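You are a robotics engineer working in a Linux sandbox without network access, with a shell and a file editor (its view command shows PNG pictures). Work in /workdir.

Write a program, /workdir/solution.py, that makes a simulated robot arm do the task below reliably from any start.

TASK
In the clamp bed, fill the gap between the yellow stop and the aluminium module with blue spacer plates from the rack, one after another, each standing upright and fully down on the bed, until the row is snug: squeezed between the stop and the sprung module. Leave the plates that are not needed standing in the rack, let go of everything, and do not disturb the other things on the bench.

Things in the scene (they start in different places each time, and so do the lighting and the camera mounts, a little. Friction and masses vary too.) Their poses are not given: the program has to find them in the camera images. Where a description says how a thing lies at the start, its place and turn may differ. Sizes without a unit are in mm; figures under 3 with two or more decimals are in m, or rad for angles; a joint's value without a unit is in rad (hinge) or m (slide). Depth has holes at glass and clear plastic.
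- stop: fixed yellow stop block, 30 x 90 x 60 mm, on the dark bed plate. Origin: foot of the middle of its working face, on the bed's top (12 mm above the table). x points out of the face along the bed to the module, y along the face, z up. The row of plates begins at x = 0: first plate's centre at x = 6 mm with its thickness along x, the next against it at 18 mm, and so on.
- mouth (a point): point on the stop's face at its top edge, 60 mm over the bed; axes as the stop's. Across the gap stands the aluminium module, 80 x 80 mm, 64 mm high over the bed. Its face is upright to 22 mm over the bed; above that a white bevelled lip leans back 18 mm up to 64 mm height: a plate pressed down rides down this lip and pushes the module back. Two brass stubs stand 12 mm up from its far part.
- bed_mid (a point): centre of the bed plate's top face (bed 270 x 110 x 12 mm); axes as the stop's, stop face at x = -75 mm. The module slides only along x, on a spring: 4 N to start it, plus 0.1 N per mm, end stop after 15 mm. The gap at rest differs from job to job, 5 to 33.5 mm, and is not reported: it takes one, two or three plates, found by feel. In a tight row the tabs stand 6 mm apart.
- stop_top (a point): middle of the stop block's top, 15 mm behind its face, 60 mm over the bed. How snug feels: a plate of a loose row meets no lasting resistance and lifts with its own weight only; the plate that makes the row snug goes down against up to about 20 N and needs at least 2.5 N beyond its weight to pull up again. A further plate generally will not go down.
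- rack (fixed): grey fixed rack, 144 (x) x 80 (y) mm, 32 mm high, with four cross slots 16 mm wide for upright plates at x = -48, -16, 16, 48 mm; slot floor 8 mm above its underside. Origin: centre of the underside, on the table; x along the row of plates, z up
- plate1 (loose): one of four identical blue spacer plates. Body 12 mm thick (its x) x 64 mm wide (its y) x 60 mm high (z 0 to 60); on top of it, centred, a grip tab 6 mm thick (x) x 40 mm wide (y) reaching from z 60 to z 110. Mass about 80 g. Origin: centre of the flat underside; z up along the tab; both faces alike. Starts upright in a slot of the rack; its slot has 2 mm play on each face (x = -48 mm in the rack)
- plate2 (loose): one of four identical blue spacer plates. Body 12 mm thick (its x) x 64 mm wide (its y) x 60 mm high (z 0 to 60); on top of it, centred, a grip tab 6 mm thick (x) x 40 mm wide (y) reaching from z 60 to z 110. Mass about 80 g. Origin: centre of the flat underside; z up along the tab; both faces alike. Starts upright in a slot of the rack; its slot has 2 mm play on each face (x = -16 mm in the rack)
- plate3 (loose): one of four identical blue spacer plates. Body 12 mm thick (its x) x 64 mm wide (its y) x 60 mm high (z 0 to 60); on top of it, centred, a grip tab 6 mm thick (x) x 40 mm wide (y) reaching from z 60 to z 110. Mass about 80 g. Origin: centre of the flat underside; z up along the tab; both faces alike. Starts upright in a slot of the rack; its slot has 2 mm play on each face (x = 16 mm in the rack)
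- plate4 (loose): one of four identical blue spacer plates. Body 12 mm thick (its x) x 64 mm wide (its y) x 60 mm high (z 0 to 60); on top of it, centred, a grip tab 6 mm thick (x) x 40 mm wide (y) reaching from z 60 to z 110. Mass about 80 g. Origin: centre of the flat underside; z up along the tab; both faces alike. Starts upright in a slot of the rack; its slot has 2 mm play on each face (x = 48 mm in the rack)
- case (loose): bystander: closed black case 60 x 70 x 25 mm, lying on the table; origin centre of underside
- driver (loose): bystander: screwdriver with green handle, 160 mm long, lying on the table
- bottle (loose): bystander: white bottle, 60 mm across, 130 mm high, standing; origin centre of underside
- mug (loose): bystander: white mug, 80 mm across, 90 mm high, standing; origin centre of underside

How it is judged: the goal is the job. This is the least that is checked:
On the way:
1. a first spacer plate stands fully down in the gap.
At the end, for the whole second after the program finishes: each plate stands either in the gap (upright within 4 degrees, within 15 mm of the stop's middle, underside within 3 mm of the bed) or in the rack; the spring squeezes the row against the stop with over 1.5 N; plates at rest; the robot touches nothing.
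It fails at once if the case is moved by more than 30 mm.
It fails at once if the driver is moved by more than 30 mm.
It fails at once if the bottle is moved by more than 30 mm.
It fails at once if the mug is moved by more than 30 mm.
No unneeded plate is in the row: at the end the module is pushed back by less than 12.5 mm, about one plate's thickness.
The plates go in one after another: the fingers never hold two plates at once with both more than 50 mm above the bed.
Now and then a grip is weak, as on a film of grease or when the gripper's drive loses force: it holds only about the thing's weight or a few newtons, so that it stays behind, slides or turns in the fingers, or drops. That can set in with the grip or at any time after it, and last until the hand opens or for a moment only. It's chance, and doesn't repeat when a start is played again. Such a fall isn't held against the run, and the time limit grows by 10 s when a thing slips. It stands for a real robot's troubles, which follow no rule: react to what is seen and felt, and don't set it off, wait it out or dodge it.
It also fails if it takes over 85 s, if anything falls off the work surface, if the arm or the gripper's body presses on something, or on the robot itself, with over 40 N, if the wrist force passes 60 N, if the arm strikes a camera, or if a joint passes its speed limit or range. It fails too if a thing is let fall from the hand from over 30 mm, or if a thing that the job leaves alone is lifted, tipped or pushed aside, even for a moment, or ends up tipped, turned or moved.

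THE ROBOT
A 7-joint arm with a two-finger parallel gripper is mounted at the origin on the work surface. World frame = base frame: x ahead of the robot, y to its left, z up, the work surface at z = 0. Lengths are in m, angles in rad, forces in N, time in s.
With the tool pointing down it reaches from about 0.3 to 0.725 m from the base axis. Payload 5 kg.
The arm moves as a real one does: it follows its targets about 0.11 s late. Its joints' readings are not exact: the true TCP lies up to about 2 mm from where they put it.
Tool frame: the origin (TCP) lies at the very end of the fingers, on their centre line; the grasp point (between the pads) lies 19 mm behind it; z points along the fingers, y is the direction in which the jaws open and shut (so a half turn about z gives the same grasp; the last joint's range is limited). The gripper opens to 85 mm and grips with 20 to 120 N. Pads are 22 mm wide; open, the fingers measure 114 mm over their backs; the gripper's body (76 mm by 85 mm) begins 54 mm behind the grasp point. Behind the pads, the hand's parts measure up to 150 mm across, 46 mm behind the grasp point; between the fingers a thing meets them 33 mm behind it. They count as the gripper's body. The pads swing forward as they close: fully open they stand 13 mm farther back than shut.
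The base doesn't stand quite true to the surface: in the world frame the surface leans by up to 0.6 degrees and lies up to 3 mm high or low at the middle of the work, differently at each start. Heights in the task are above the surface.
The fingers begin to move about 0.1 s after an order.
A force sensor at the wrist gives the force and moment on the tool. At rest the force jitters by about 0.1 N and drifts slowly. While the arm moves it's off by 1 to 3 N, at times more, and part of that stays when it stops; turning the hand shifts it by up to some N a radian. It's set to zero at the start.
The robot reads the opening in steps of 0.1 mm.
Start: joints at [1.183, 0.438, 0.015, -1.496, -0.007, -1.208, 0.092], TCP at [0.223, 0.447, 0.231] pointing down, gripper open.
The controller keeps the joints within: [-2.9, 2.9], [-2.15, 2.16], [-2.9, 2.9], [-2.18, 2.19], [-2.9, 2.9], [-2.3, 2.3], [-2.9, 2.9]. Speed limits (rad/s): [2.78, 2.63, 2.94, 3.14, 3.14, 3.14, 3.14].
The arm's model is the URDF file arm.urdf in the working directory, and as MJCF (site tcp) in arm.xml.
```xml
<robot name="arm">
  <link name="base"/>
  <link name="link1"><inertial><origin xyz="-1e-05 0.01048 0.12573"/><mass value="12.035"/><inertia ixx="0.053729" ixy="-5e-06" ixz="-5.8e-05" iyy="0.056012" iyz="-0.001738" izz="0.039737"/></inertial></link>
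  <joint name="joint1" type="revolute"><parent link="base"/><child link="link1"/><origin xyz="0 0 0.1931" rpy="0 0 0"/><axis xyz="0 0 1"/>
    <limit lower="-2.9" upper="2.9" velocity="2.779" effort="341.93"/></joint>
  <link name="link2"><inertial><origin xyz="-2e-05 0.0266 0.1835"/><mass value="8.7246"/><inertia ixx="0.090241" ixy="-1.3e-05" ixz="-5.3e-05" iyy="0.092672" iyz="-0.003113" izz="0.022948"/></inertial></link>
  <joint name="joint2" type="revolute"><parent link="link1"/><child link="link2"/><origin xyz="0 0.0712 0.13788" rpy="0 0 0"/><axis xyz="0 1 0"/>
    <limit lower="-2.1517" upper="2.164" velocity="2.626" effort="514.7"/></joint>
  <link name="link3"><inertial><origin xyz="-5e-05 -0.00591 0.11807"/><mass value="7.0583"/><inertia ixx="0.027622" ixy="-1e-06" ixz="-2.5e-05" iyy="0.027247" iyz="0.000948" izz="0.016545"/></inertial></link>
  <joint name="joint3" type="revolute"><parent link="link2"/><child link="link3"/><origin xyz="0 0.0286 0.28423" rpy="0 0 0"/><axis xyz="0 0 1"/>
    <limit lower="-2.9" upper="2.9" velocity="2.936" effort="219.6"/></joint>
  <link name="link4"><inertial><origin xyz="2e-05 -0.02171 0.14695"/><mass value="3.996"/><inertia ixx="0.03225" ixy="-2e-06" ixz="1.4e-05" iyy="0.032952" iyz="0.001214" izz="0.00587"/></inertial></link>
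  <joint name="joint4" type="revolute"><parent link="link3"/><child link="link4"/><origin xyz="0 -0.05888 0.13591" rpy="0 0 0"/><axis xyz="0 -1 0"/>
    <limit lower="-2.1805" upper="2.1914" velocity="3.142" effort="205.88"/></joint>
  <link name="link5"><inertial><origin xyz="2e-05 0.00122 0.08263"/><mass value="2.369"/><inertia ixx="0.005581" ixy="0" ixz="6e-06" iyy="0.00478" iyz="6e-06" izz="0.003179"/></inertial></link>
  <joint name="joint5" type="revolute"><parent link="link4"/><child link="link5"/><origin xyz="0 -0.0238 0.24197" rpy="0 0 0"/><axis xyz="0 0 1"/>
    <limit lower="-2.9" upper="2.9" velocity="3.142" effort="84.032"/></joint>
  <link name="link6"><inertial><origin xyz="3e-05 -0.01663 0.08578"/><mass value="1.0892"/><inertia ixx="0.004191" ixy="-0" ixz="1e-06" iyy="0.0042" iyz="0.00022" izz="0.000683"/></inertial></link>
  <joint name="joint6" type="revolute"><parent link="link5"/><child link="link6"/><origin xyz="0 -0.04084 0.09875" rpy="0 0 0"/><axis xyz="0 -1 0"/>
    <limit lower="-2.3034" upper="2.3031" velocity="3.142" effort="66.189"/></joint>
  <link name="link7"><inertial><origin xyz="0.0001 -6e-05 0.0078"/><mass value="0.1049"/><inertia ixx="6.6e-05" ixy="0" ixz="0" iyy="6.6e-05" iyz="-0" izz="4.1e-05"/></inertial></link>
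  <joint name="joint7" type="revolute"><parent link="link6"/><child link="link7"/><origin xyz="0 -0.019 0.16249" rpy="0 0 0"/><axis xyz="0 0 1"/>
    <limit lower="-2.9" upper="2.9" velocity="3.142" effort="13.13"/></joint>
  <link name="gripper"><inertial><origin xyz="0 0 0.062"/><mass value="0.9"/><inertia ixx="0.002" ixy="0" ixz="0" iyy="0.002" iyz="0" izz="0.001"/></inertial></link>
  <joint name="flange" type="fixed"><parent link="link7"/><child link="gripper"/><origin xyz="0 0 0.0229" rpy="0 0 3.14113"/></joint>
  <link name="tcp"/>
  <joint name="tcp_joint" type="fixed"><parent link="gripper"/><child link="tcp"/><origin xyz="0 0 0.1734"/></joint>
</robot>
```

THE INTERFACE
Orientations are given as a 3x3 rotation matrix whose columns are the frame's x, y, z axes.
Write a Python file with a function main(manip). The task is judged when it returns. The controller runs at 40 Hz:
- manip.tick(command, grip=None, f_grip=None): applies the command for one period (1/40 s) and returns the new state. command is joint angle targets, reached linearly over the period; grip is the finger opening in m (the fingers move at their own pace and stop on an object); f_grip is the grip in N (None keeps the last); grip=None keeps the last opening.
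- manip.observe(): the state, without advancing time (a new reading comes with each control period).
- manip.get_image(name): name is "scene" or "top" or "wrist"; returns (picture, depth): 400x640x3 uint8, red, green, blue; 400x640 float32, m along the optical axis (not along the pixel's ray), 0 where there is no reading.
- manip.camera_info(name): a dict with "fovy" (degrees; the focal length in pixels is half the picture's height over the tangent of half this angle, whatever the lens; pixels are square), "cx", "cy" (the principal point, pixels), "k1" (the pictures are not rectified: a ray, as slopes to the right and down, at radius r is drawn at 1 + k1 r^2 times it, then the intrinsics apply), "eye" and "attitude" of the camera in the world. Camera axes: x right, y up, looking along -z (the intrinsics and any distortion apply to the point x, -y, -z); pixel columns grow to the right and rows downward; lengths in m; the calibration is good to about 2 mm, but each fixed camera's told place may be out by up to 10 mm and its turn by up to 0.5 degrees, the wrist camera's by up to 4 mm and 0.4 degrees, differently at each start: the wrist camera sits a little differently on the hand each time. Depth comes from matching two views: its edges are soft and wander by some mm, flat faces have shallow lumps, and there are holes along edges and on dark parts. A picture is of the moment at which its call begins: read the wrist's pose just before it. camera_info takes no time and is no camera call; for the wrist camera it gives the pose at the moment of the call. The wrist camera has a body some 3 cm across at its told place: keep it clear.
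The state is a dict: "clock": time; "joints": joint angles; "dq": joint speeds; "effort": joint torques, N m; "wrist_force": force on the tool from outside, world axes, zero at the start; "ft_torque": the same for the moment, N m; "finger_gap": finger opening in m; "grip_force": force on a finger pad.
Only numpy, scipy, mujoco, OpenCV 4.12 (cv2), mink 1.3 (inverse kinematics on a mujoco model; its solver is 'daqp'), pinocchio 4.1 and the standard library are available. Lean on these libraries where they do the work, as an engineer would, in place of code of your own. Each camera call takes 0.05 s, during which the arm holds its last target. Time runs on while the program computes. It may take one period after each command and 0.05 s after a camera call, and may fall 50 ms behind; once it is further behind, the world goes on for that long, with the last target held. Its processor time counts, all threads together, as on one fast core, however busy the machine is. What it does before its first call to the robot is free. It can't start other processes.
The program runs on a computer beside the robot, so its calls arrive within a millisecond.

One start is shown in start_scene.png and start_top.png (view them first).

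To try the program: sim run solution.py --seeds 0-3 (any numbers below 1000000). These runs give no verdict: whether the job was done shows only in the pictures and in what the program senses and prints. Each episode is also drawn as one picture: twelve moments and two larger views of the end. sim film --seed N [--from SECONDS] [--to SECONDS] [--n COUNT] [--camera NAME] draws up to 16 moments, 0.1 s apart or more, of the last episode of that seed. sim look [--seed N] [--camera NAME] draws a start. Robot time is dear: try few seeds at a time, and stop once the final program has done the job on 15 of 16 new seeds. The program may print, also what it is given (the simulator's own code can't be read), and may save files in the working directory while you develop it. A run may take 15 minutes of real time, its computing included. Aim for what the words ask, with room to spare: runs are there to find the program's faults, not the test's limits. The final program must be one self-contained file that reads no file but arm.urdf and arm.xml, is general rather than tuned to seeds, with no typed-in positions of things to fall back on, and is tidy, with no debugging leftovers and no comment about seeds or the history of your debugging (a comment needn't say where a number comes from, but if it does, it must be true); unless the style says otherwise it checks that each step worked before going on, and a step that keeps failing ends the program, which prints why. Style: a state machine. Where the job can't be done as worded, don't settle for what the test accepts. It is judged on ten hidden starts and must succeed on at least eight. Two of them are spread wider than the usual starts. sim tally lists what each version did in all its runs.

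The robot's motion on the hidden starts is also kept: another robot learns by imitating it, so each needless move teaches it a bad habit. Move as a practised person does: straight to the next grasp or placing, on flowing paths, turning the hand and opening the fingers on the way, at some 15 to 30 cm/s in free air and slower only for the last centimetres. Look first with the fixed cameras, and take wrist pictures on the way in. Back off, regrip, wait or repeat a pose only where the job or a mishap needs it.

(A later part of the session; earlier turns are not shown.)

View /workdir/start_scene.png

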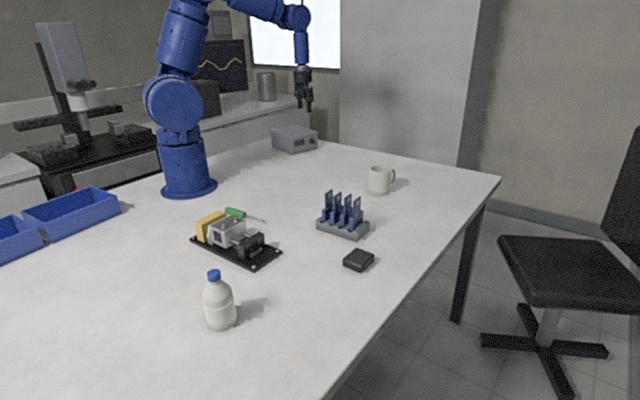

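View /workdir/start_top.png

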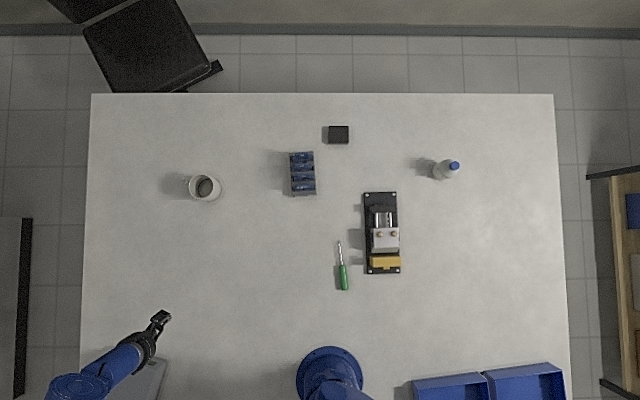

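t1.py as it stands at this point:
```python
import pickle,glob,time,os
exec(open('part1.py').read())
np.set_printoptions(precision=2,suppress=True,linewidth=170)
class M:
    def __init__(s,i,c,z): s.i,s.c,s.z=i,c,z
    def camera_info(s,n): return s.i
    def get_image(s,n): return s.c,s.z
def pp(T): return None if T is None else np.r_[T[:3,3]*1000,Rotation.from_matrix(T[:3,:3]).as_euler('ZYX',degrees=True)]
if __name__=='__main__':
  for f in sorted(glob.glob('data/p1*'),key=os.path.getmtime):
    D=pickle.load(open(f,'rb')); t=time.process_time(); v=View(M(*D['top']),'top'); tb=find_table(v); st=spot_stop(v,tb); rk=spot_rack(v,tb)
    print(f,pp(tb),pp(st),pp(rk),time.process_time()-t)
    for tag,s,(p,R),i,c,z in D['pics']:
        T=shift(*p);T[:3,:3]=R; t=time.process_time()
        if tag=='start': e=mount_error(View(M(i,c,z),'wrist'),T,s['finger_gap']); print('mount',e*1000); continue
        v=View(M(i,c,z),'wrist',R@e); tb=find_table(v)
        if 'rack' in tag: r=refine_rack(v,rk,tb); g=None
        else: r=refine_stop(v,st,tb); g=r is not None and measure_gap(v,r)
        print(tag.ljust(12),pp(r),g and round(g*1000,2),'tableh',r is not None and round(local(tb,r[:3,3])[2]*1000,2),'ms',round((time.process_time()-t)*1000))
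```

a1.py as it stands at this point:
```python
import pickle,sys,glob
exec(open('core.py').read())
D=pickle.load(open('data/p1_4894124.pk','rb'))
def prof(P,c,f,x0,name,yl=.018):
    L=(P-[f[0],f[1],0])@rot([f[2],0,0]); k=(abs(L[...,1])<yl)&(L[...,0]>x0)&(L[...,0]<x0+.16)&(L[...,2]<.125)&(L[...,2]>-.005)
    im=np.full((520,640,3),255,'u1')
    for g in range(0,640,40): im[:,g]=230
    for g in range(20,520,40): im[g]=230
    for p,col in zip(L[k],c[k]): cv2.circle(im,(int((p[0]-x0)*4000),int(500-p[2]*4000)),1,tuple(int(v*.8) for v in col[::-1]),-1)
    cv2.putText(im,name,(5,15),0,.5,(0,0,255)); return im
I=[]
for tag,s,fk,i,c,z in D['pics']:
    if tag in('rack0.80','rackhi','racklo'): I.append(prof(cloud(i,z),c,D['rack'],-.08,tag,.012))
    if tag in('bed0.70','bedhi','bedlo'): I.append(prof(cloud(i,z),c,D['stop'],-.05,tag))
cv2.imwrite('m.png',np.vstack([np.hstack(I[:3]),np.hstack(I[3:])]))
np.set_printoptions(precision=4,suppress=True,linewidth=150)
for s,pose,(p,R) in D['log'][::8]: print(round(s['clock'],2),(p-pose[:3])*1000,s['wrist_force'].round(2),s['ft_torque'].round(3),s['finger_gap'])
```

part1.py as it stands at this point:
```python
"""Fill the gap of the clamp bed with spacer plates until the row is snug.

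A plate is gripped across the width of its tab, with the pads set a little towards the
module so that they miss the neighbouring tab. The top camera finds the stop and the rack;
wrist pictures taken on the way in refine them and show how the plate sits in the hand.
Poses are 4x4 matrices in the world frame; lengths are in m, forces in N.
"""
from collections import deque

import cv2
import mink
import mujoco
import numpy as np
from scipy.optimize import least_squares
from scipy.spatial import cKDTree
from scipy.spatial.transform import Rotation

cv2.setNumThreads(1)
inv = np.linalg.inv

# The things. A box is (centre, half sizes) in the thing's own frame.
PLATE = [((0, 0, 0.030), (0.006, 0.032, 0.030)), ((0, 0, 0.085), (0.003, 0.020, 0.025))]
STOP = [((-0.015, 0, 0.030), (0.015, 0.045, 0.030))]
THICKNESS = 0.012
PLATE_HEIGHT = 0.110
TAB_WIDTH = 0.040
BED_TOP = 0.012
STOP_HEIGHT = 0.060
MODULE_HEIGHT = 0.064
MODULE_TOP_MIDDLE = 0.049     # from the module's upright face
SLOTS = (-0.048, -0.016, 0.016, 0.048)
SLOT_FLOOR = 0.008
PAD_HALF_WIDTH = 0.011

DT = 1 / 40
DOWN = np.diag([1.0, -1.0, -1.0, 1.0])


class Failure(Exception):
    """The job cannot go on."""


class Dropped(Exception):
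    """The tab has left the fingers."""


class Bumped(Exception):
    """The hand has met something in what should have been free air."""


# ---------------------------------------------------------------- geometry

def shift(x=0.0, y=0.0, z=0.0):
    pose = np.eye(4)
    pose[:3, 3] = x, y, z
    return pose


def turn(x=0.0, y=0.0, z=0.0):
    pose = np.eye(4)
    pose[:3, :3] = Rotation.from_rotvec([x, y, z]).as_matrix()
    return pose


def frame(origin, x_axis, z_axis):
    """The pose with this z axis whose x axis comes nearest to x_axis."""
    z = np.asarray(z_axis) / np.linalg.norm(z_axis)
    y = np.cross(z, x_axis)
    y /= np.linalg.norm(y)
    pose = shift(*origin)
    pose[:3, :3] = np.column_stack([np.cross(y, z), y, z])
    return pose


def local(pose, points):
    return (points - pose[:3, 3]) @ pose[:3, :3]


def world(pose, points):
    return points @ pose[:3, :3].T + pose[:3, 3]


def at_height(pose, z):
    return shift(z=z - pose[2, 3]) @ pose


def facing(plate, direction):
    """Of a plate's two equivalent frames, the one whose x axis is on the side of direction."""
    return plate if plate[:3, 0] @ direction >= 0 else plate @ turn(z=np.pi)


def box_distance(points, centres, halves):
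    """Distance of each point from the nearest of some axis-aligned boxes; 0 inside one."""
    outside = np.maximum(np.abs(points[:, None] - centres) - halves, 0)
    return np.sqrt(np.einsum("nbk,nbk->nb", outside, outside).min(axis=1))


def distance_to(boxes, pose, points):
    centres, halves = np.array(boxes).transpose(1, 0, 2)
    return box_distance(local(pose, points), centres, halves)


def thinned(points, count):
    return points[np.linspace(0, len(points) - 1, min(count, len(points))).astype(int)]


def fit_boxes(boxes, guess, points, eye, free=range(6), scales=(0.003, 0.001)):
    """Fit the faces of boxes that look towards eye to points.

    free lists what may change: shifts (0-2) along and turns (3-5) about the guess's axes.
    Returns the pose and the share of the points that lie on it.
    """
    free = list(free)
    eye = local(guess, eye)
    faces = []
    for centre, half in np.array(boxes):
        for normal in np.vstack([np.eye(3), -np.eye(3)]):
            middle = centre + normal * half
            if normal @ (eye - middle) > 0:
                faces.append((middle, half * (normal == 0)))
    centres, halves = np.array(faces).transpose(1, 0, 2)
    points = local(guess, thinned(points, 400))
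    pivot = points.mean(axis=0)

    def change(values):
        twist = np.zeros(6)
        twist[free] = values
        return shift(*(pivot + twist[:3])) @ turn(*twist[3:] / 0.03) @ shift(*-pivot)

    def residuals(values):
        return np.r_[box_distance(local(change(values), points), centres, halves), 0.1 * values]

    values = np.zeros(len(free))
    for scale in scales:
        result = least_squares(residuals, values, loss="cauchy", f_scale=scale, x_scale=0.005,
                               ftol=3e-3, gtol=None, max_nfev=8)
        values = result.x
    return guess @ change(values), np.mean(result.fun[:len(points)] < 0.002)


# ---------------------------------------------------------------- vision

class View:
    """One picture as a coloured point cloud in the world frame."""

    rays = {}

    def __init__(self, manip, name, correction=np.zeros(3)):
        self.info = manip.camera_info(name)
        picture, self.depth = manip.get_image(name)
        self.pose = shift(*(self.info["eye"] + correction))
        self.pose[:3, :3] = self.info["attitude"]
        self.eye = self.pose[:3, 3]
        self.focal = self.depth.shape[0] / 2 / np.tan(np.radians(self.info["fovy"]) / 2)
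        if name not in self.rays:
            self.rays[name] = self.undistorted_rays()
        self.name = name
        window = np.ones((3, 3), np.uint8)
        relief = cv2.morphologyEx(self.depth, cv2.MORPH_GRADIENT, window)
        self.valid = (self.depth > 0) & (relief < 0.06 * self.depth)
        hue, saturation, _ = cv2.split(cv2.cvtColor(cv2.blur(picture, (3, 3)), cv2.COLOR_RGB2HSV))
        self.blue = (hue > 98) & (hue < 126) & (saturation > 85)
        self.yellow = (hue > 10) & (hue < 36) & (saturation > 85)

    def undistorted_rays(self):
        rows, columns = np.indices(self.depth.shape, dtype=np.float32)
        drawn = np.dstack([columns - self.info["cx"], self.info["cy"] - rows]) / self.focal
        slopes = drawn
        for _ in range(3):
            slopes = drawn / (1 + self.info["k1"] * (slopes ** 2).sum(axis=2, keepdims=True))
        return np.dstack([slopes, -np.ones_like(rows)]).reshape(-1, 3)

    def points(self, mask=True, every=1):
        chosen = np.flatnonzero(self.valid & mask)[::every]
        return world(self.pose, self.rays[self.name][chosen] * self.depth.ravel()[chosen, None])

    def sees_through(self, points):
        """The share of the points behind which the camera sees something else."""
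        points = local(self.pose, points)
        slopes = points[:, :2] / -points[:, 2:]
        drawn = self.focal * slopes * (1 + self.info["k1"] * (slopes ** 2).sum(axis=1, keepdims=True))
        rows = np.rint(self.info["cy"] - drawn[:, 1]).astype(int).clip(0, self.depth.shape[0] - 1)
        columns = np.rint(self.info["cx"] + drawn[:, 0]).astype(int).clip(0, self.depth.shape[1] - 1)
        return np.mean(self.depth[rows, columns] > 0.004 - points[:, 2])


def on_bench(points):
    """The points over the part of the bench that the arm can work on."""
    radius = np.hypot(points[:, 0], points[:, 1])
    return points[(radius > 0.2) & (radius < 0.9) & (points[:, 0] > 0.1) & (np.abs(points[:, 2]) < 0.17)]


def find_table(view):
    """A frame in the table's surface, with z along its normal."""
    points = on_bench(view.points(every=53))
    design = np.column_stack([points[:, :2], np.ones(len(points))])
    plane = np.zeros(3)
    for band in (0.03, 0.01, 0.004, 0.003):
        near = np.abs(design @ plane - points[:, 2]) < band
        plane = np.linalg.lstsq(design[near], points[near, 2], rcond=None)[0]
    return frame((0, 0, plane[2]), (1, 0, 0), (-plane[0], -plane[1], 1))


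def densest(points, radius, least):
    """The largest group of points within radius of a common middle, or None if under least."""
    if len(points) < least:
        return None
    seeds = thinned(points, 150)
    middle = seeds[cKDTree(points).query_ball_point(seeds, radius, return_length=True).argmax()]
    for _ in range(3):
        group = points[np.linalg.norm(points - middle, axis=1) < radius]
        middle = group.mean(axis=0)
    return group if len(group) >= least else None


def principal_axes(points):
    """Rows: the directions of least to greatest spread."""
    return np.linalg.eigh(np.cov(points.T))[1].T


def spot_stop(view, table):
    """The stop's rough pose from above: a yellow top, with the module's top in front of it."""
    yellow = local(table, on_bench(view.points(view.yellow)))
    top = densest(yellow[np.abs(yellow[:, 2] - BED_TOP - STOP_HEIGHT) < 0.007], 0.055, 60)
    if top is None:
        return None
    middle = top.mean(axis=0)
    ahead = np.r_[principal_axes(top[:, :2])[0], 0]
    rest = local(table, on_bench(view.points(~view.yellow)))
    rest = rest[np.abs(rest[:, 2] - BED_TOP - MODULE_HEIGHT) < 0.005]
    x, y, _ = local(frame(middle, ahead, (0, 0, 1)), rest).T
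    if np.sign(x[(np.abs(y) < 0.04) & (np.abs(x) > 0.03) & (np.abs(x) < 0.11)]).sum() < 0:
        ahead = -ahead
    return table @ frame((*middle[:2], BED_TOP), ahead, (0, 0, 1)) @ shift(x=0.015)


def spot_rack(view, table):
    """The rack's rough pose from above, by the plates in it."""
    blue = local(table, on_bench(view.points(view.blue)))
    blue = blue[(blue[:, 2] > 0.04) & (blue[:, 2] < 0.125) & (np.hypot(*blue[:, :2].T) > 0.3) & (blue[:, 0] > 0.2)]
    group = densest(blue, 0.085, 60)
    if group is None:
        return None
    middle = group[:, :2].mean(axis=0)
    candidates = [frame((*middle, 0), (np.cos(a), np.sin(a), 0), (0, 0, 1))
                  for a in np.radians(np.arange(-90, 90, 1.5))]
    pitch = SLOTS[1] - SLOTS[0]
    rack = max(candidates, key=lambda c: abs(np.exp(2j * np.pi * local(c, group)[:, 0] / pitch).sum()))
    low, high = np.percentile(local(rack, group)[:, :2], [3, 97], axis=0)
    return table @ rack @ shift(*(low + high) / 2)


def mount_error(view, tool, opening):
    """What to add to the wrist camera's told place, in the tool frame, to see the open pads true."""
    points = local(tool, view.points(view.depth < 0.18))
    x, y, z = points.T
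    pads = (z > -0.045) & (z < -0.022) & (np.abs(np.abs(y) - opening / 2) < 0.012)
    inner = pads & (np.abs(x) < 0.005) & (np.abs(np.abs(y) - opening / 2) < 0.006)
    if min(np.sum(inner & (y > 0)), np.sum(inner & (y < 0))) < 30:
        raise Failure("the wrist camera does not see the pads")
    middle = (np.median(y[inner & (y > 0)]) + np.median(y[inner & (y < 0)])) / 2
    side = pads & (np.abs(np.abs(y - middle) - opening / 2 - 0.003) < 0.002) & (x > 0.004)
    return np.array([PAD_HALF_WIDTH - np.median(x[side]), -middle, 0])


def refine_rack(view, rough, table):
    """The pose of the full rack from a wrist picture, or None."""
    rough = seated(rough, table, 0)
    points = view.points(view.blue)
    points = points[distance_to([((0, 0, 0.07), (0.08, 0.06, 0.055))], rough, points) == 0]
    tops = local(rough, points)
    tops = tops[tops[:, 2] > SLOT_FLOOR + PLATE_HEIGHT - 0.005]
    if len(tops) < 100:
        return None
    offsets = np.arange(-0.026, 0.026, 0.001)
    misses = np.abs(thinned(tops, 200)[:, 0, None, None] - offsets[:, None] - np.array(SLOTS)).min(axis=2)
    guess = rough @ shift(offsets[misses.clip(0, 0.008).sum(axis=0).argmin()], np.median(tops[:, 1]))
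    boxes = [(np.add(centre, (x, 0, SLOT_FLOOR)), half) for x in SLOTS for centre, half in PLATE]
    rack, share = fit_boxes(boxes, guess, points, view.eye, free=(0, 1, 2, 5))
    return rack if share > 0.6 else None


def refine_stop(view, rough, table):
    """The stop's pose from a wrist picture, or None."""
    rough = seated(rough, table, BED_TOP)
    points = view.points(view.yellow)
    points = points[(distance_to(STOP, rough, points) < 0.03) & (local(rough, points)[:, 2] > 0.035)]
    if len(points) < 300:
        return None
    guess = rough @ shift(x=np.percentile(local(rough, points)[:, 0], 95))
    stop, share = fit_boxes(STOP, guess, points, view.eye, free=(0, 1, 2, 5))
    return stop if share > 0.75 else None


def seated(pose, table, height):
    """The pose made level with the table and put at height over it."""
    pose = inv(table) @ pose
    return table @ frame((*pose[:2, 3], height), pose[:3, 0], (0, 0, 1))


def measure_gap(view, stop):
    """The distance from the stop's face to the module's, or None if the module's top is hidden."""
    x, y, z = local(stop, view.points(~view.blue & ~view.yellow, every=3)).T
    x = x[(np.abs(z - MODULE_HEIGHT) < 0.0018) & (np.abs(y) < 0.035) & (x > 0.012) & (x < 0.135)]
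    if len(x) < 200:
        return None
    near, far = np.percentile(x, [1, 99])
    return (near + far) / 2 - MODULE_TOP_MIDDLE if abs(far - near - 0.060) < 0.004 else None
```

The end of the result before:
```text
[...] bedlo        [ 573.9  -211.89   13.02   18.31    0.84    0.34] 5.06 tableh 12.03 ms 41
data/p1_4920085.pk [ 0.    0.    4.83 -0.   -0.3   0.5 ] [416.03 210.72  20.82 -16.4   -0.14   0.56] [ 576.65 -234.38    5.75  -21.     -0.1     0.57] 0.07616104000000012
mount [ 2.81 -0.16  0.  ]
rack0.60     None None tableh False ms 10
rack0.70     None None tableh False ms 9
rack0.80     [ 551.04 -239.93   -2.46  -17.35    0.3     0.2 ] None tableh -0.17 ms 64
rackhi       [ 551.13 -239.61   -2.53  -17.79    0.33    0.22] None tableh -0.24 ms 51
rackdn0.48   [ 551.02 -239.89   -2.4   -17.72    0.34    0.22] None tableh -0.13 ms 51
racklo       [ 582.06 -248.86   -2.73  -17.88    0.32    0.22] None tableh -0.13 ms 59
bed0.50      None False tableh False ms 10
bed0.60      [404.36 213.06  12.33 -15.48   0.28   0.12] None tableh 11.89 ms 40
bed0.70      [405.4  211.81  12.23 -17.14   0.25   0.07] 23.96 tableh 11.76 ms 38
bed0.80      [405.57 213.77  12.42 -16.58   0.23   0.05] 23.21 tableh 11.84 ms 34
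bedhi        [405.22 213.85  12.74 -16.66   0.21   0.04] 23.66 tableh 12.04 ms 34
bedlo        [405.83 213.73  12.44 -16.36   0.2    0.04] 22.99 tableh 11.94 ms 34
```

```bash
cd /workdir; cat > t2.py <<'E'
from t1 import *
I=[]
for f in sorted(glob.glob('data/p1*'),key=os.path.getmtime):
    D=pickle.load(open(f,'rb')); row=[]
    for tag,s,(p,R),i,c,z in D['pics']:
        if tag in('rack0.60','rackhi','bedlo'):
            v=View(M(i,c,z),'wrist'); o=c[...,::-1].copy(); o2=o.copy(); o2[v.blue]=(255,255,0); o2[v.yellow]=(0,0,255); o2[(v.blue|v.yellow)&~v.valid]=(255,0,255)
            x0=320 if tag=='rack0.60' else 170
            row+= [o[:340,x0:x0+320],o2[:340,x0:x0+320]]
    I.append(np.hstack(row))
cv2.imwrite('m.png',np.vstack(I))
m=mujoco.MjModel.from_xml_path('arm.xml');d=mujoco.MjData(m)
for f in sorted(glob.glob('data/p0*'),key=os.path.getmtime):
    D=pickle.load(open(f,'rb'));d.qpos[:]=D['s']['joints'];mujoco.mj_kinematics(m,d)
    T=shift(*d.site_xpos[0]);T[:3,:3]=d.site_xmat[0].reshape(3,3); print(mount_error(View(M(*D['wrist']),'wrist'),T,.0854)*1000)
E
python t2.py; sed -i 's/4894124/4920085/' a1.py; cp m.png m2.png; python a1.py >/dev/null
```

View /workdir/m2.png

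View /workdir/m.png

```text
[ 2.86 -0.17  0.  ]
[1.52 3.09 0.  ]
[-0.23  0.15  0.  ]
[ 2.21 -1.15  0.  ]
[-2.74 -0.62  0.  ]
[-0.48  0.31  0.  ]
```

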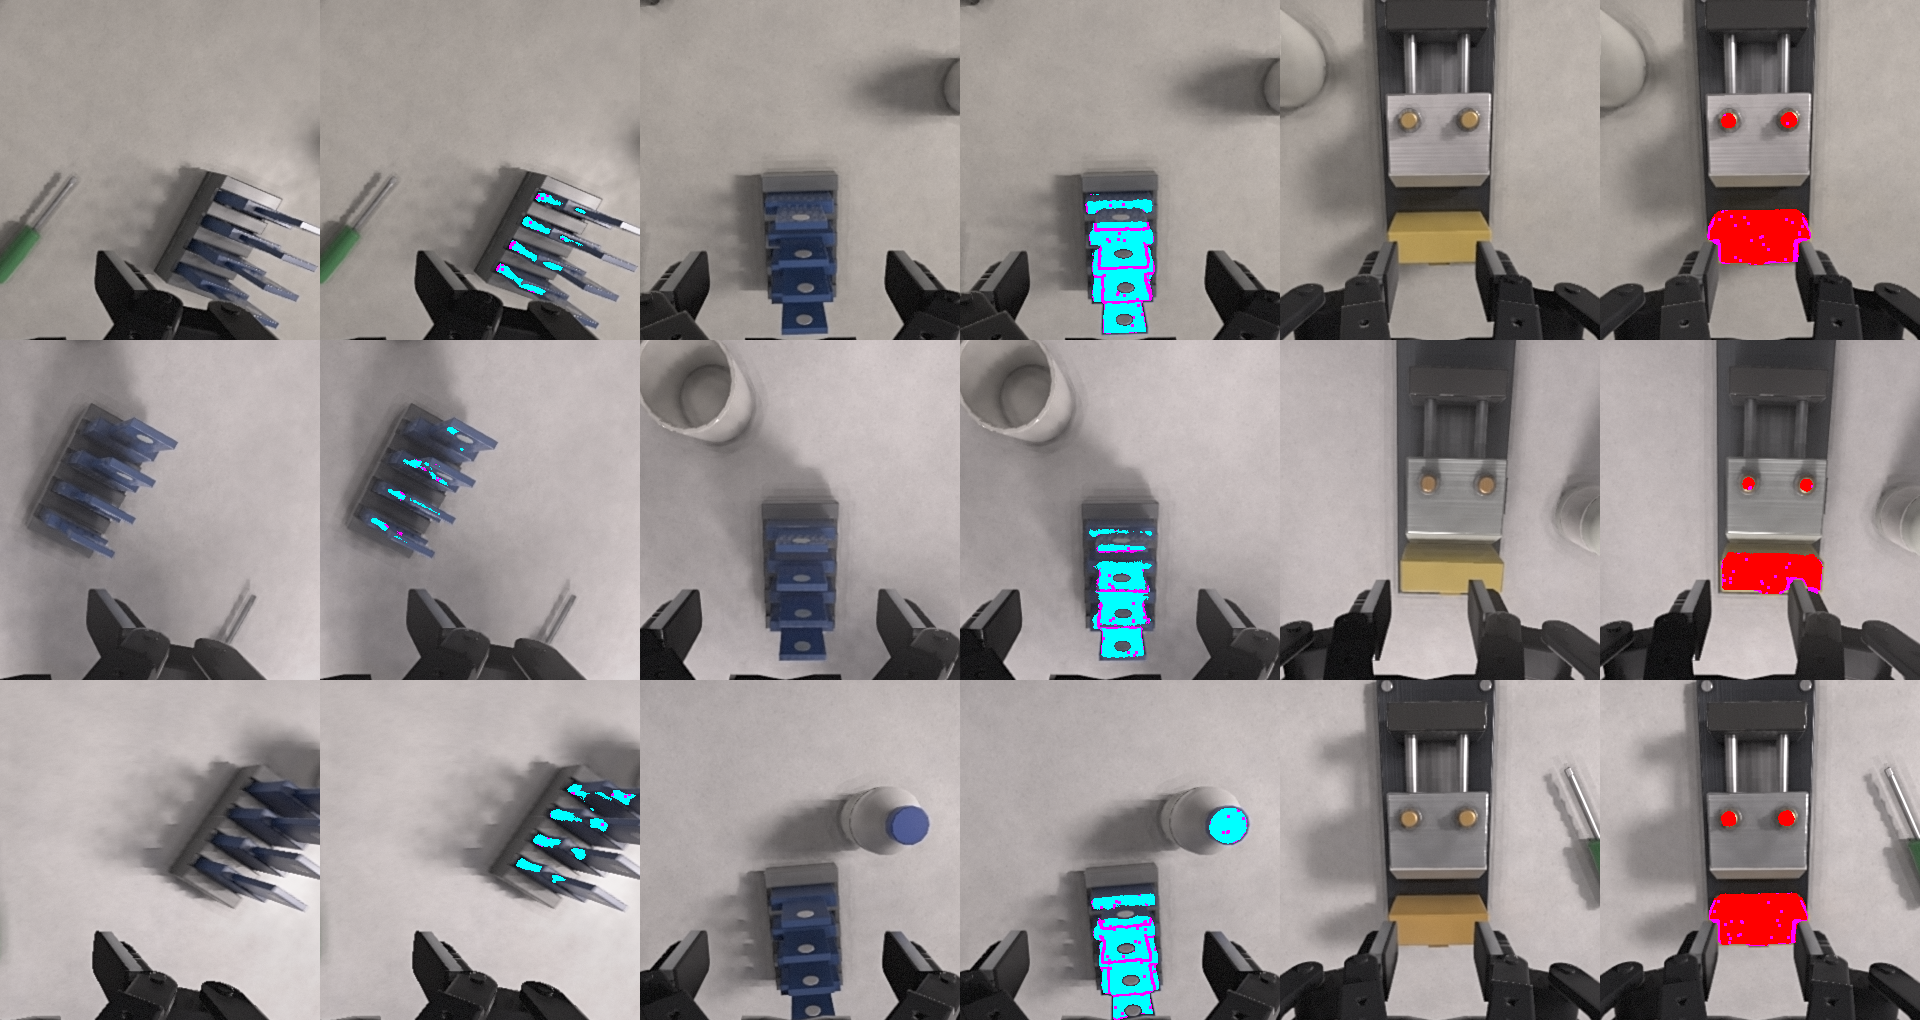

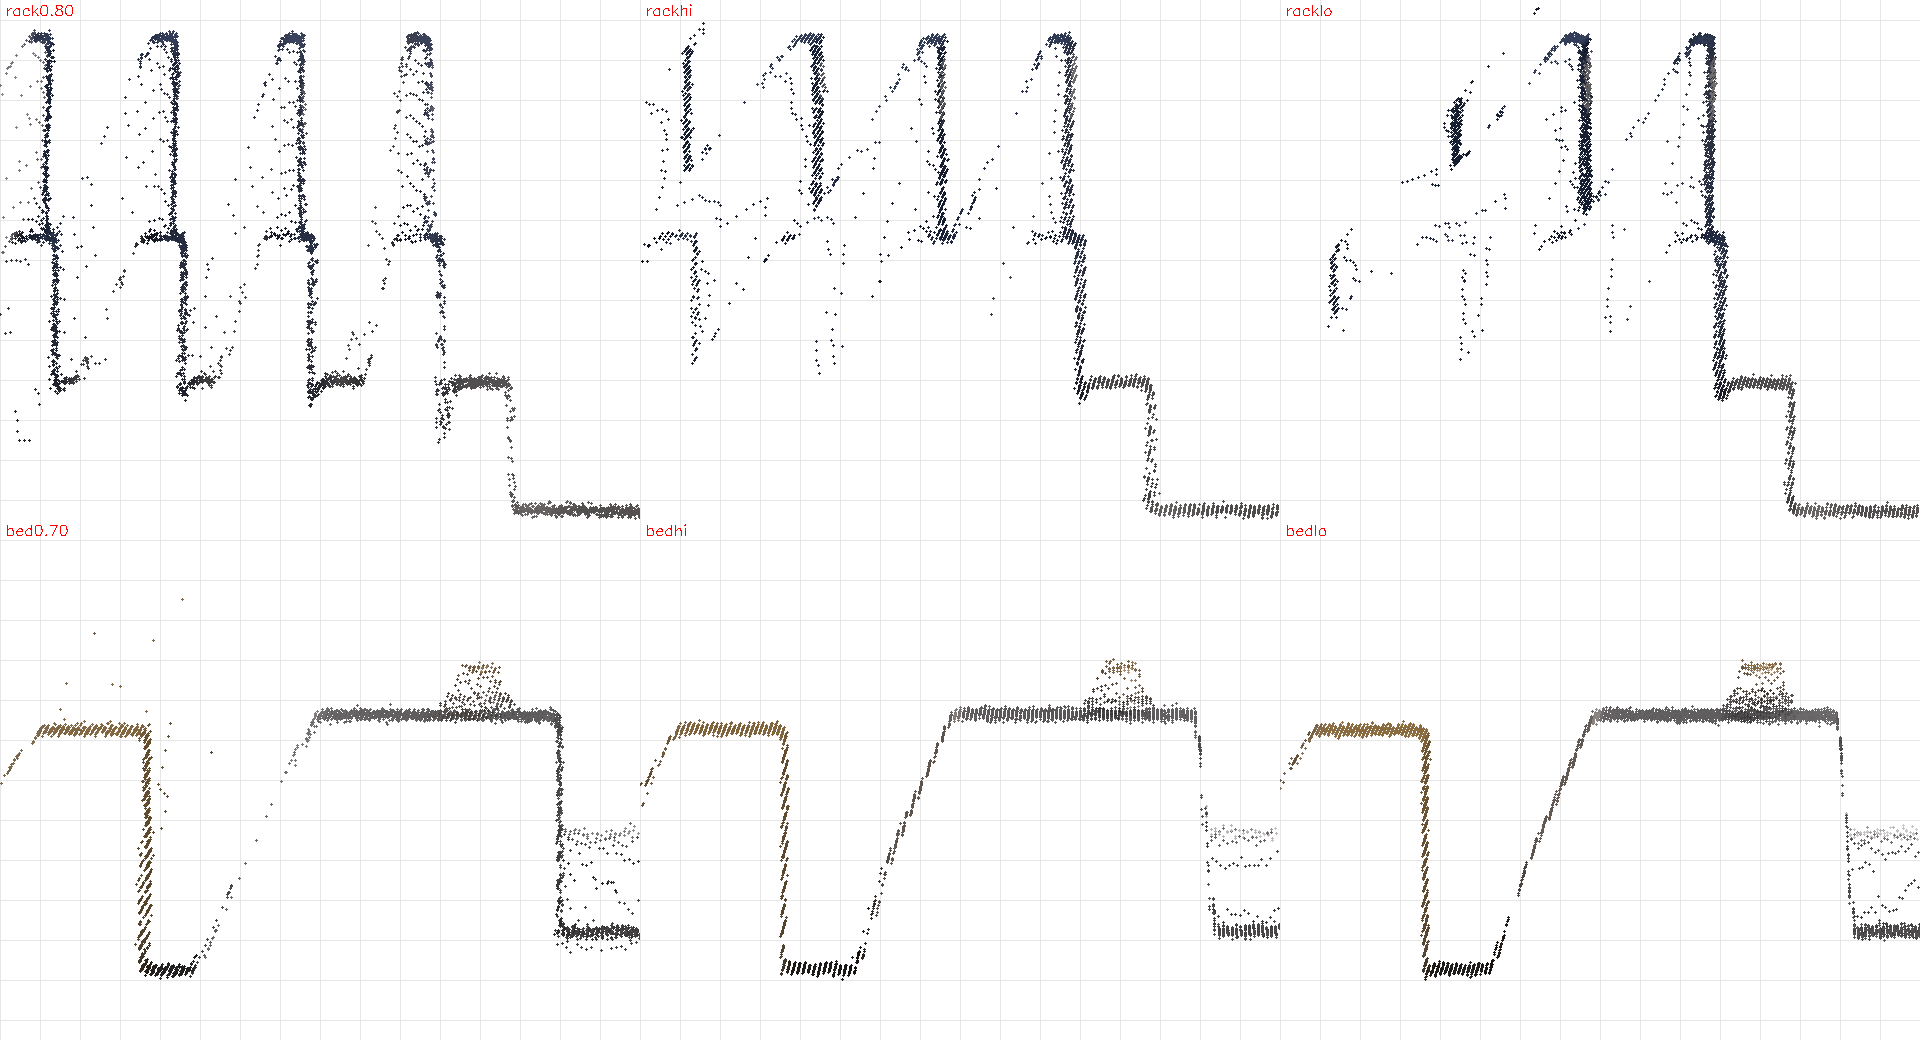

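```bash
cd /workdir; python - <<'E'
s=open('part1.py').read()
a=s.index('def fit_boxes'); b=s.index('# ---------------------------------------------------------------- vision')
s=s[:a]+'''def fit_boxes(boxes, pose, points, eye, free=(0, 1, 2, 3, 4, 5), reach=0.004):
    """Robust ICP: move the faces of boxes that look towards eye onto points.

    free lists what may change: shifts (0-2) along and turns (3-5) about the pose's axes.
    reach is about how far off the first pose may be.
    Returns the fitted pose and the share of the points that lie on it.
    """
    free = list(free)
    centres, halves = np.array(boxes).transpose(1, 0, 2)
    normals = np.vstack([np.eye(3), -np.eye(3)])[:, None]
    centres, halves = centres + normals * halves, halves * (normals == 0)
    seen = (normals * (local(pose, eye) - centres)).sum(axis=2) > 0
    centres, halves = centres[seen], halves[seen]
    points = thinned(points, 700)
    for scale in np.geomspace(reach, 0.0008, 10):
        inside = local(pose, points)
        misses = inside[:, None] - centres
        misses -= misses.clip(-halves, halves)
        misses = misses[np.arange(len(points)), np.einsum("nfk,nfk->nf", misses, misses).argmin(axis=1)]
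        distances = np.linalg.norm(misses, axis=1) + 1e-9
        along = misses / distances[:, None]
        pivot = inside.mean(axis=0)
        jacobian = np.hstack([along, np.cross(inside - pivot, along) / 0.03])[:, free]
        weighted = jacobian.T / (1 + (distances / scale) ** 2) ** 2
        twist = np.zeros(6)
        twist[free] = np.linalg.solve(weighted @ jacobian + 0.5 * np.eye(len(free)), weighted @ distances)
        pose = pose @ shift(*(pivot + twist[:3])) @ turn(*twist[3:] / 0.03) @ shift(*-pivot)
    return pose, np.mean(distances < 0.002)


'''+s[b:]
a=s.index('def refine_rack'); b=s.index('def seated')
s=s[:a]+'''def refine_rack(view, rough, table):
    """The pose of the full rack from a wrist picture, or None."""
    rack = seated(rough, table, 0)
    points = view.points(view.depth > 0.15, every=3)
    points = points[distance_to([((0, 0, 0.072), (0.095, 0.06, 0.052))], rack, points) == 0]
    if len(points) < 300:
        return None
    boxes = [RACK] + [(np.add(centre, (x, 0, SLOT_FLOOR)), half) for x in SLOTS for centre, half in PLATE]
    sample = thinned(points, 200)
    for axis in np.eye(3)[[0, 1, 0]]:
        rack = min((rack @ shift(*step * axis) for step in np.arange(-0.024, 0.025, 0.003)),
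                   key=lambda pose: distance_to(boxes, pose, sample).clip(0, 0.006).mean()
                   + 0.002 * np.linalg.norm(pose[:2, 3] - rough[:2, 3]))
    rack, share = fit_boxes(boxes, rack, points, view.eye, free=(0, 1, 2, 5))
    return rack if share > 0.6 else None


def refine_stop(view, rough, table):
    """The stop's pose from a wrist picture, or None."""
    stop = seated(rough, table, BED_TOP)
    top = view.points(view.yellow)
    top = local(stop, top[distance_to(STOP, stop, top) < 0.03])
    top = top[np.abs(top[:, 2] - STOP_HEIGHT) < 0.003]
    if len(top) < 200:
        return None
    stop = stop @ shift(x=np.percentile(top[:, 0], 97))
    points = view.points(view.yellow)
    stop, _ = fit_boxes(STOP, stop, points[distance_to(STOP, stop, points) < 0.03], view.eye, (0, 1, 2, 5), 0.012)
    points = view.points(~view.blue, every=2)
    points = points[(distance_to(STOP, stop, points) < 0.003) & (local(stop, points)[:, 2] > 0.03)]
    stop, share = fit_boxes(STOP, stop, points, view.eye, (0, 1, 2, 5), 0.002)
    return stop if share > 0.75 else None


'''+s[b:]
s=s.replace('THICKNESS = 0.012','RACK = ((0, 0, 0.016), (0.072, 0.040, 0.016))\nTHICKNESS = 0.012',1).replace('from scipy.optimize import least_squares\n','')
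s=s.replace("(hue < 126) & (saturation > 85)","(hue < 126) & (saturation > 65)")
open('part1.py','w').write(s)
E
OMP_NUM_THREADS=1 OPENBLAS_NUM_THREADS=1 python t1.py
cat > part2.py <<'E'


# ---------------------------------------------------------------- motion

class Arm:
    """Streams tool poses to the robot.

    An aim runs along straight legs at constant speed; the robot is given its moving
    average, which rounds the corners and ramps the speed.
    """

    WINDOW = np.hanning(17)[1:-1] / np.hanning(17).sum()
    TURN_RATE = 1.3
    LEAST_RADIUS = 0.33

    def __init__(self, manip):
        self.manip = manip
        self.state = manip.observe()
        self.model = mujoco.MjModel.from_xml_path("arm.xml")
        self.data = mujoco.MjData(self.model)
        self.joints = self.state["joints"].copy()
        self.solver = mink.Configuration(self.model, self.joints)
        self.reach = mink.FrameTask("tcp", "site", position_cost=1.0, orientation_cost=0.3)
        self.posture = mink.PostureTask(self.model, cost=[0, 0, 1e-3, 0, 0, 0, 0])
        self.posture.set_target(np.zeros(7))
        self.limits = [mink.ConfigurationLimit(self.model, min_distance_from_limits=0.03)]
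        self.trail = deque(maxlen=len(self.WINDOW))
        self.command = self.tool
        self.trim = np.zeros(3)
        self.halt()
        self.opening = None
        self.holding = False
        self.force_limit = 25.0

    def forward(self, joints):
        self.data.qpos[:] = joints
        mujoco.mj_kinematics(self.model, self.data)
        pose = shift(*self.data.site("tcp").xpos)
        pose[:3, :3] = self.data.site("tcp").xmat.reshape(3, 3)
        return pose

    def inverse(self, pose, joints, rounds=2):
        self.solver.update(joints)
        self.reach.set_target(mink.SE3.from_matrix(pose))
        for _ in range(rounds):
            step = mink.solve_ik(self.solver, [self.reach, self.posture], 1.0, "daqp", 1e-5, limits=self.limits)
            self.solver.integrate_inplace(step, 1.0)
        return self.solver.q

    @property
    def tool(self):
        return self.forward(self.state["joints"])

    @property
    def force(self):
        return self.state["wrist_force"]

    def halt(self, pose=None):
        """Drop the rest of the move and stay at pose, by default the last one commanded."""
        self.aim = self.command = self.command if pose is None else pose
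        self.trim = np.zeros(3)
        self.trail.extend([self.aim] * self.trail.maxlen)

    def step(self):
        self.trail.append(self.aim)
        mean = np.tensordot(self.WINDOW, np.array(self.trail), 1)
        self.command = frame(mean[:3, 3] + self.trim, mean[:3, 0], mean[:3, 2])
        move = self.inverse(self.command, self.joints) - self.joints
        self.joints = self.joints + move / max(1.0, np.abs(move).max() / (2.0 * DT))
        self.state = self.manip.tick(self.joints, grip=self.opening, f_grip=80)

    def go(self, goal, speed, until=lambda: False):
        start = self.aim
        swing = Rotation.from_matrix(goal[:3, :3] @ start[:3, :3].T).as_rotvec()
        travel = goal[:3, 3] - start[:3, 3]
        duration = max(np.linalg.norm(travel) / speed, np.linalg.norm(swing) / self.TURN_RATE)
        for part in np.linspace(0, 1, max(1, round(duration / DT)) + 1)[1:]:
            self.aim = turn(*part * swing) @ start
            self.aim[:3, 3] = start[:3, 3] + part * travel
            self.step()
            if until():
                return True
        return False

    def wait(self, seconds, until=lambda: False):
        for _ in range(round(seconds / DT)):
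            self.step()
            if until():
                return True
        return False
E
cat > rec.py <<'E'
import pickle
class Rec:
    def __init__(s,m): s.m=m; s.log=[]; s.pics=[]; s.tag=''
    def tick(s,q,grip=None,f_grip=None):
        r=s.m.tick(q,grip=grip,f_grip=f_grip); s.log.append((s.tag,np.array(q),grip,r)); return r
    def observe(s): return s.m.observe()
    def camera_info(s,n): return s.m.camera_info(n)
    def get_image(s,n):
        st=s.m.observe(); i=s.m.camera_info(n); r=s.m.get_image(n); s.pics.append((s.tag+':'+n,st,None,i)+tuple(r)); return r
    def save(s,pre,**k):
        f=f'data/{pre}_{int(abs(s.m.camera_info("top")["eye"][0])*1e7)}.pk'; pickle.dump(dict(log=s.log,pics=s.pics,**k),open(f,'wb')); print(f)
E
cat > probe2_main.py <<'E'
def main(m):
    m=Rec(m); a=Arm(m); v=View(m,'top'); tb=find_table(v); stop=spot_stop(v,tb); rack=spot_rack(v,tb)
    mount=mount_error(View(m,'wrist'),a.tool,a.state['finger_gap'])
    def look():
        a.state=m.observe(); return View(m,'wrist',a.tool[:3,:3]@mount)
    G=shift(x=.005,z=.08)@DOWN; a.opening=.062; stops=[]
    for k in range(2):
        m.tag=f'fetch{k}'
        a.go(at_height(rack@shift(SLOTS[3-k],0,.008)@G,.18),.27)
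        if k==0: v=look(); rack=refine_rack(v,rack,find_table(v))
        g=rack@shift(SLOTS[3-k],0,.008)@G
        a.go(at_height(g,.155),.2); a.go(g,.15); a.wait(.35); a.opening=.0; m.tag=f'grip{k}'; a.wait(.6); look()
        m.tag=f'carry{k}'; a.go(at_height(g,.235),.25)
        H=lambda x,h: stop@shift(.006+.012*k+x,0,h)@G
        a.go(H(.004,.145),.27)
        if k==0: v=look(); stop=refine_stop(v,stop,find_table(v)); print('gap',measure_gap(v,stop))
        a.go(H(.004,.12),.2); a.go(H(.004,.085),.15); v=look(); stops.append(stop)
        m.tag=f'ins{k}'
        a.go(H(.004,.058),.1); a.go(H(.0015,.045),.05)
        big=lambda: np.linalg.norm(a.force)>28
        if not a.go(H(.0015,.004),.04,big): a.go(H(.0015,-.005),.01,lambda: big() or a.force[2]>15)
        a.halt(); m.tag=f'hold{k}'; a.wait(.4); look(); b=a.aim
        m.tag=f'up{k}'; b=shift(z=.006)@b; a.go(b,.008); a.wait(.6)
        m.tag=f'left{k}'; x=stop[:3,0]; a.go(shift(*(-.005*x))@b,.004,lambda:a.force@x>8); a.halt(); a.wait(.3)
        m.tag=f'right{k}'; a.go(shift(*(.003*x))@b,.004,lambda:a.force@x<-9); a.halt(); a.wait(.3)
        m.tag=f'down{k}'; a.go(shift(*(-.001*x))@b,.01); a.go(shift(z=-.007)@a.aim,.01,lambda:a.force[2]>10); a.halt(); a.wait(.2)
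        m.tag=f'rel{k}'; a.opening=.062; a.wait(.3); look(); a.go(at_height(a.aim,.18),.2); look()
        if measure_gap(v,stop) is not None and measure_gap(v,stop)<.011: break
    a.wait(.4); m.save('p2',stops=stops,mount=mount)
E
cat part1.py part2.py rec.py probe2_main.py > probe2.py; sim run probe2.py --seeds 2
```

```text
data/p1_5019094.pk [0.   0.   4.   0.   0.11 0.43] [502.06 262.07  16.98 -19.34   0.25   0.37] [ 487.74 -188.16    1.63   10.5     0.03    0.44] 0.22697809199999996
mount [ 2.1  -1.09  0.  ]
rack0.60     [ 481.27 -193.11    2.49   10.49    0.43    0.53] None tableh -0.1 ms 71
rack0.70     [ 480.75 -193.42    2.71   10.56    0.39    0.63] None tableh -0.21 ms 66
rack0.80     [ 480.07 -192.79    3.24    9.56    0.34    0.69] None tableh -0.14 ms 67
rackhi       [ 480.03 -192.93    3.68    9.48    0.32    0.73] None tableh -0.14 ms 61
rackdn0.48   [ 480.06 -192.51    3.77    9.42    0.31    0.73] None tableh -0.04 ms 57
racklo       [ 480.46 -193.37    3.49    9.57    0.31    0.74] None tableh -0.12 ms 58
bed0.50      [492.39 261.87  19.56 -18.98   0.54   0.46] 31.91 tableh 11.74 ms 74
bed0.60      [493.31 262.28  18.88 -19.03   0.49   0.44] 31.09 tableh 11.63 ms 65
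bed0.70      [492.9  261.92  18.52 -19.11   0.44   0.42] 31.35 tableh 11.76 ms 66
bed0.80      [493.71 262.37  18.34 -19.24   0.41   0.42] 30.94 tableh 11.85 ms 65
bedhi        [493.2  260.86  18.21 -18.82   0.37   0.42] 31.22 tableh 11.94 ms 82
bedlo        [494.11 261.99  17.9  -19.02   0.37   0.42] 31.02 tableh 11.88 ms 67
data/p1_4894124.pk [0.   0.   4.07 0.   0.63 0.4 ] [ 569.08 -197.1     8.42   20.91    0.45    0.6 ] [489.45 287.51   0.65  -7.5    0.68   0.31] 0.11112131999999963
mount [1.52 3.09 0.  ]
rack0.60     [495.12 277.84   1.35  -3.01   0.81  -0.24] None tableh 0.12 ms 63
rack0.70     [494.62 277.1    1.36  -3.28   0.82  -0.19] None tableh -0.03 ms 62
rack0.80     [494.61 276.51   1.57  -3.53   0.81  -0.15] None tableh 0.03 ms 58
rackhi       [494.65 277.52   1.52  -3.28   0.8   -0.12] None tableh -0.11 ms 59
rackdn0.48   [494.75 278.28   1.72  -3.82   0.82  -0.13] None tableh 0.04 ms 55
racklo       [494.9  277.44   1.61  -3.71   0.83  -0.13] None tableh -0.0 ms 56
bed0.50      [ 576.46 -215.11   12.83   18.61    0.83    0.24] 5.89 tableh 11.86 ms 77
bed0.60      [ 575.5  -214.88   12.74   18.51    0.84    0.27] 5.98 tableh 11.81 ms 65
bed0.70      [ 575.23 -215.32   12.92   17.55    0.84    0.28] 5.49 tableh 11.96 ms 74
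bed0.80      [ 573.9  -212.9    12.96   17.98    0.85    0.32] 5.33 tableh 11.96 ms 82
bedhi        [ 573.91 -213.08   13.12   17.92    0.84    0.33] 4.99 tableh 12.07 ms 76
bedlo        [ 574.35 -213.16   12.97   18.34    0.84    0.34] 5.04 tableh 12.0 ms 84
data/p1_4920085.pk [ 0.    0.    4.83 -0.   -0.3   0.5 ] [416.03 210.72  20.82 -16.4   -0.14   0.56] [ 568.11 -232.79    5.72  -21.     -0.1     0.57] 0.0879513700000003
mount [ 2.81 -0.16  0.  ]
rack0.60     [ 551.52 -240.64   -1.68  -17.49    0.19    0.11] None tableh -0.07 ms 59
rack0.70     [ 550.93 -240.29   -2.14  -17.68    0.27    0.16] None tableh -0.02 ms 61
rack0.80     [ 550.63 -240.68   -2.38  -17.76    0.31    0.2 ] None tableh -0.09 ms 61
rackhi       [ 550.93 -239.76   -2.43  -17.79    0.33    0.22] None tableh -0.14 ms 57
rackdn0.48   [ 551.03 -239.51   -2.43  -17.97    0.34    0.22] None tableh -0.16 ms 56
racklo       [ 551.23 -239.68   -2.5   -17.83    0.32    0.22] None tableh -0.08 ms 57
bed0.50      [402.14 215.22  12.35 -14.69   0.3    0.17] None tableh 11.76 ms 56
bed0.60      None False tableh False ms 10
bed0.70      [405.44 211.74  12.31 -17.26   0.26   0.07] 23.89 tableh 11.84 ms 63
bed0.80      [405.26 212.91  12.52 -16.58   0.23   0.05] 23.26 tableh 11.94 ms 62
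bedhi        [404.38 211.22  12.67 -16.6    0.21   0.04] 23.68 tableh 11.97 ms 62
bedlo        [404.6  209.48  12.47 -16.35   0.2    0.04] 22.93 tableh 11.97 ms 63
seed 2: ran (35.23 s)
  peaks (forces smoothed over 0.04 s; joint_speed as a share of its limit): {'wrist_N': 44.19, 'joint_speed': 0.29}
  printed:
    gap 0.023591740382178095
    data/p2_4920085.pk
seed 2 drawn, picture: /workdir/pics/film_10_2.png
1 run
```

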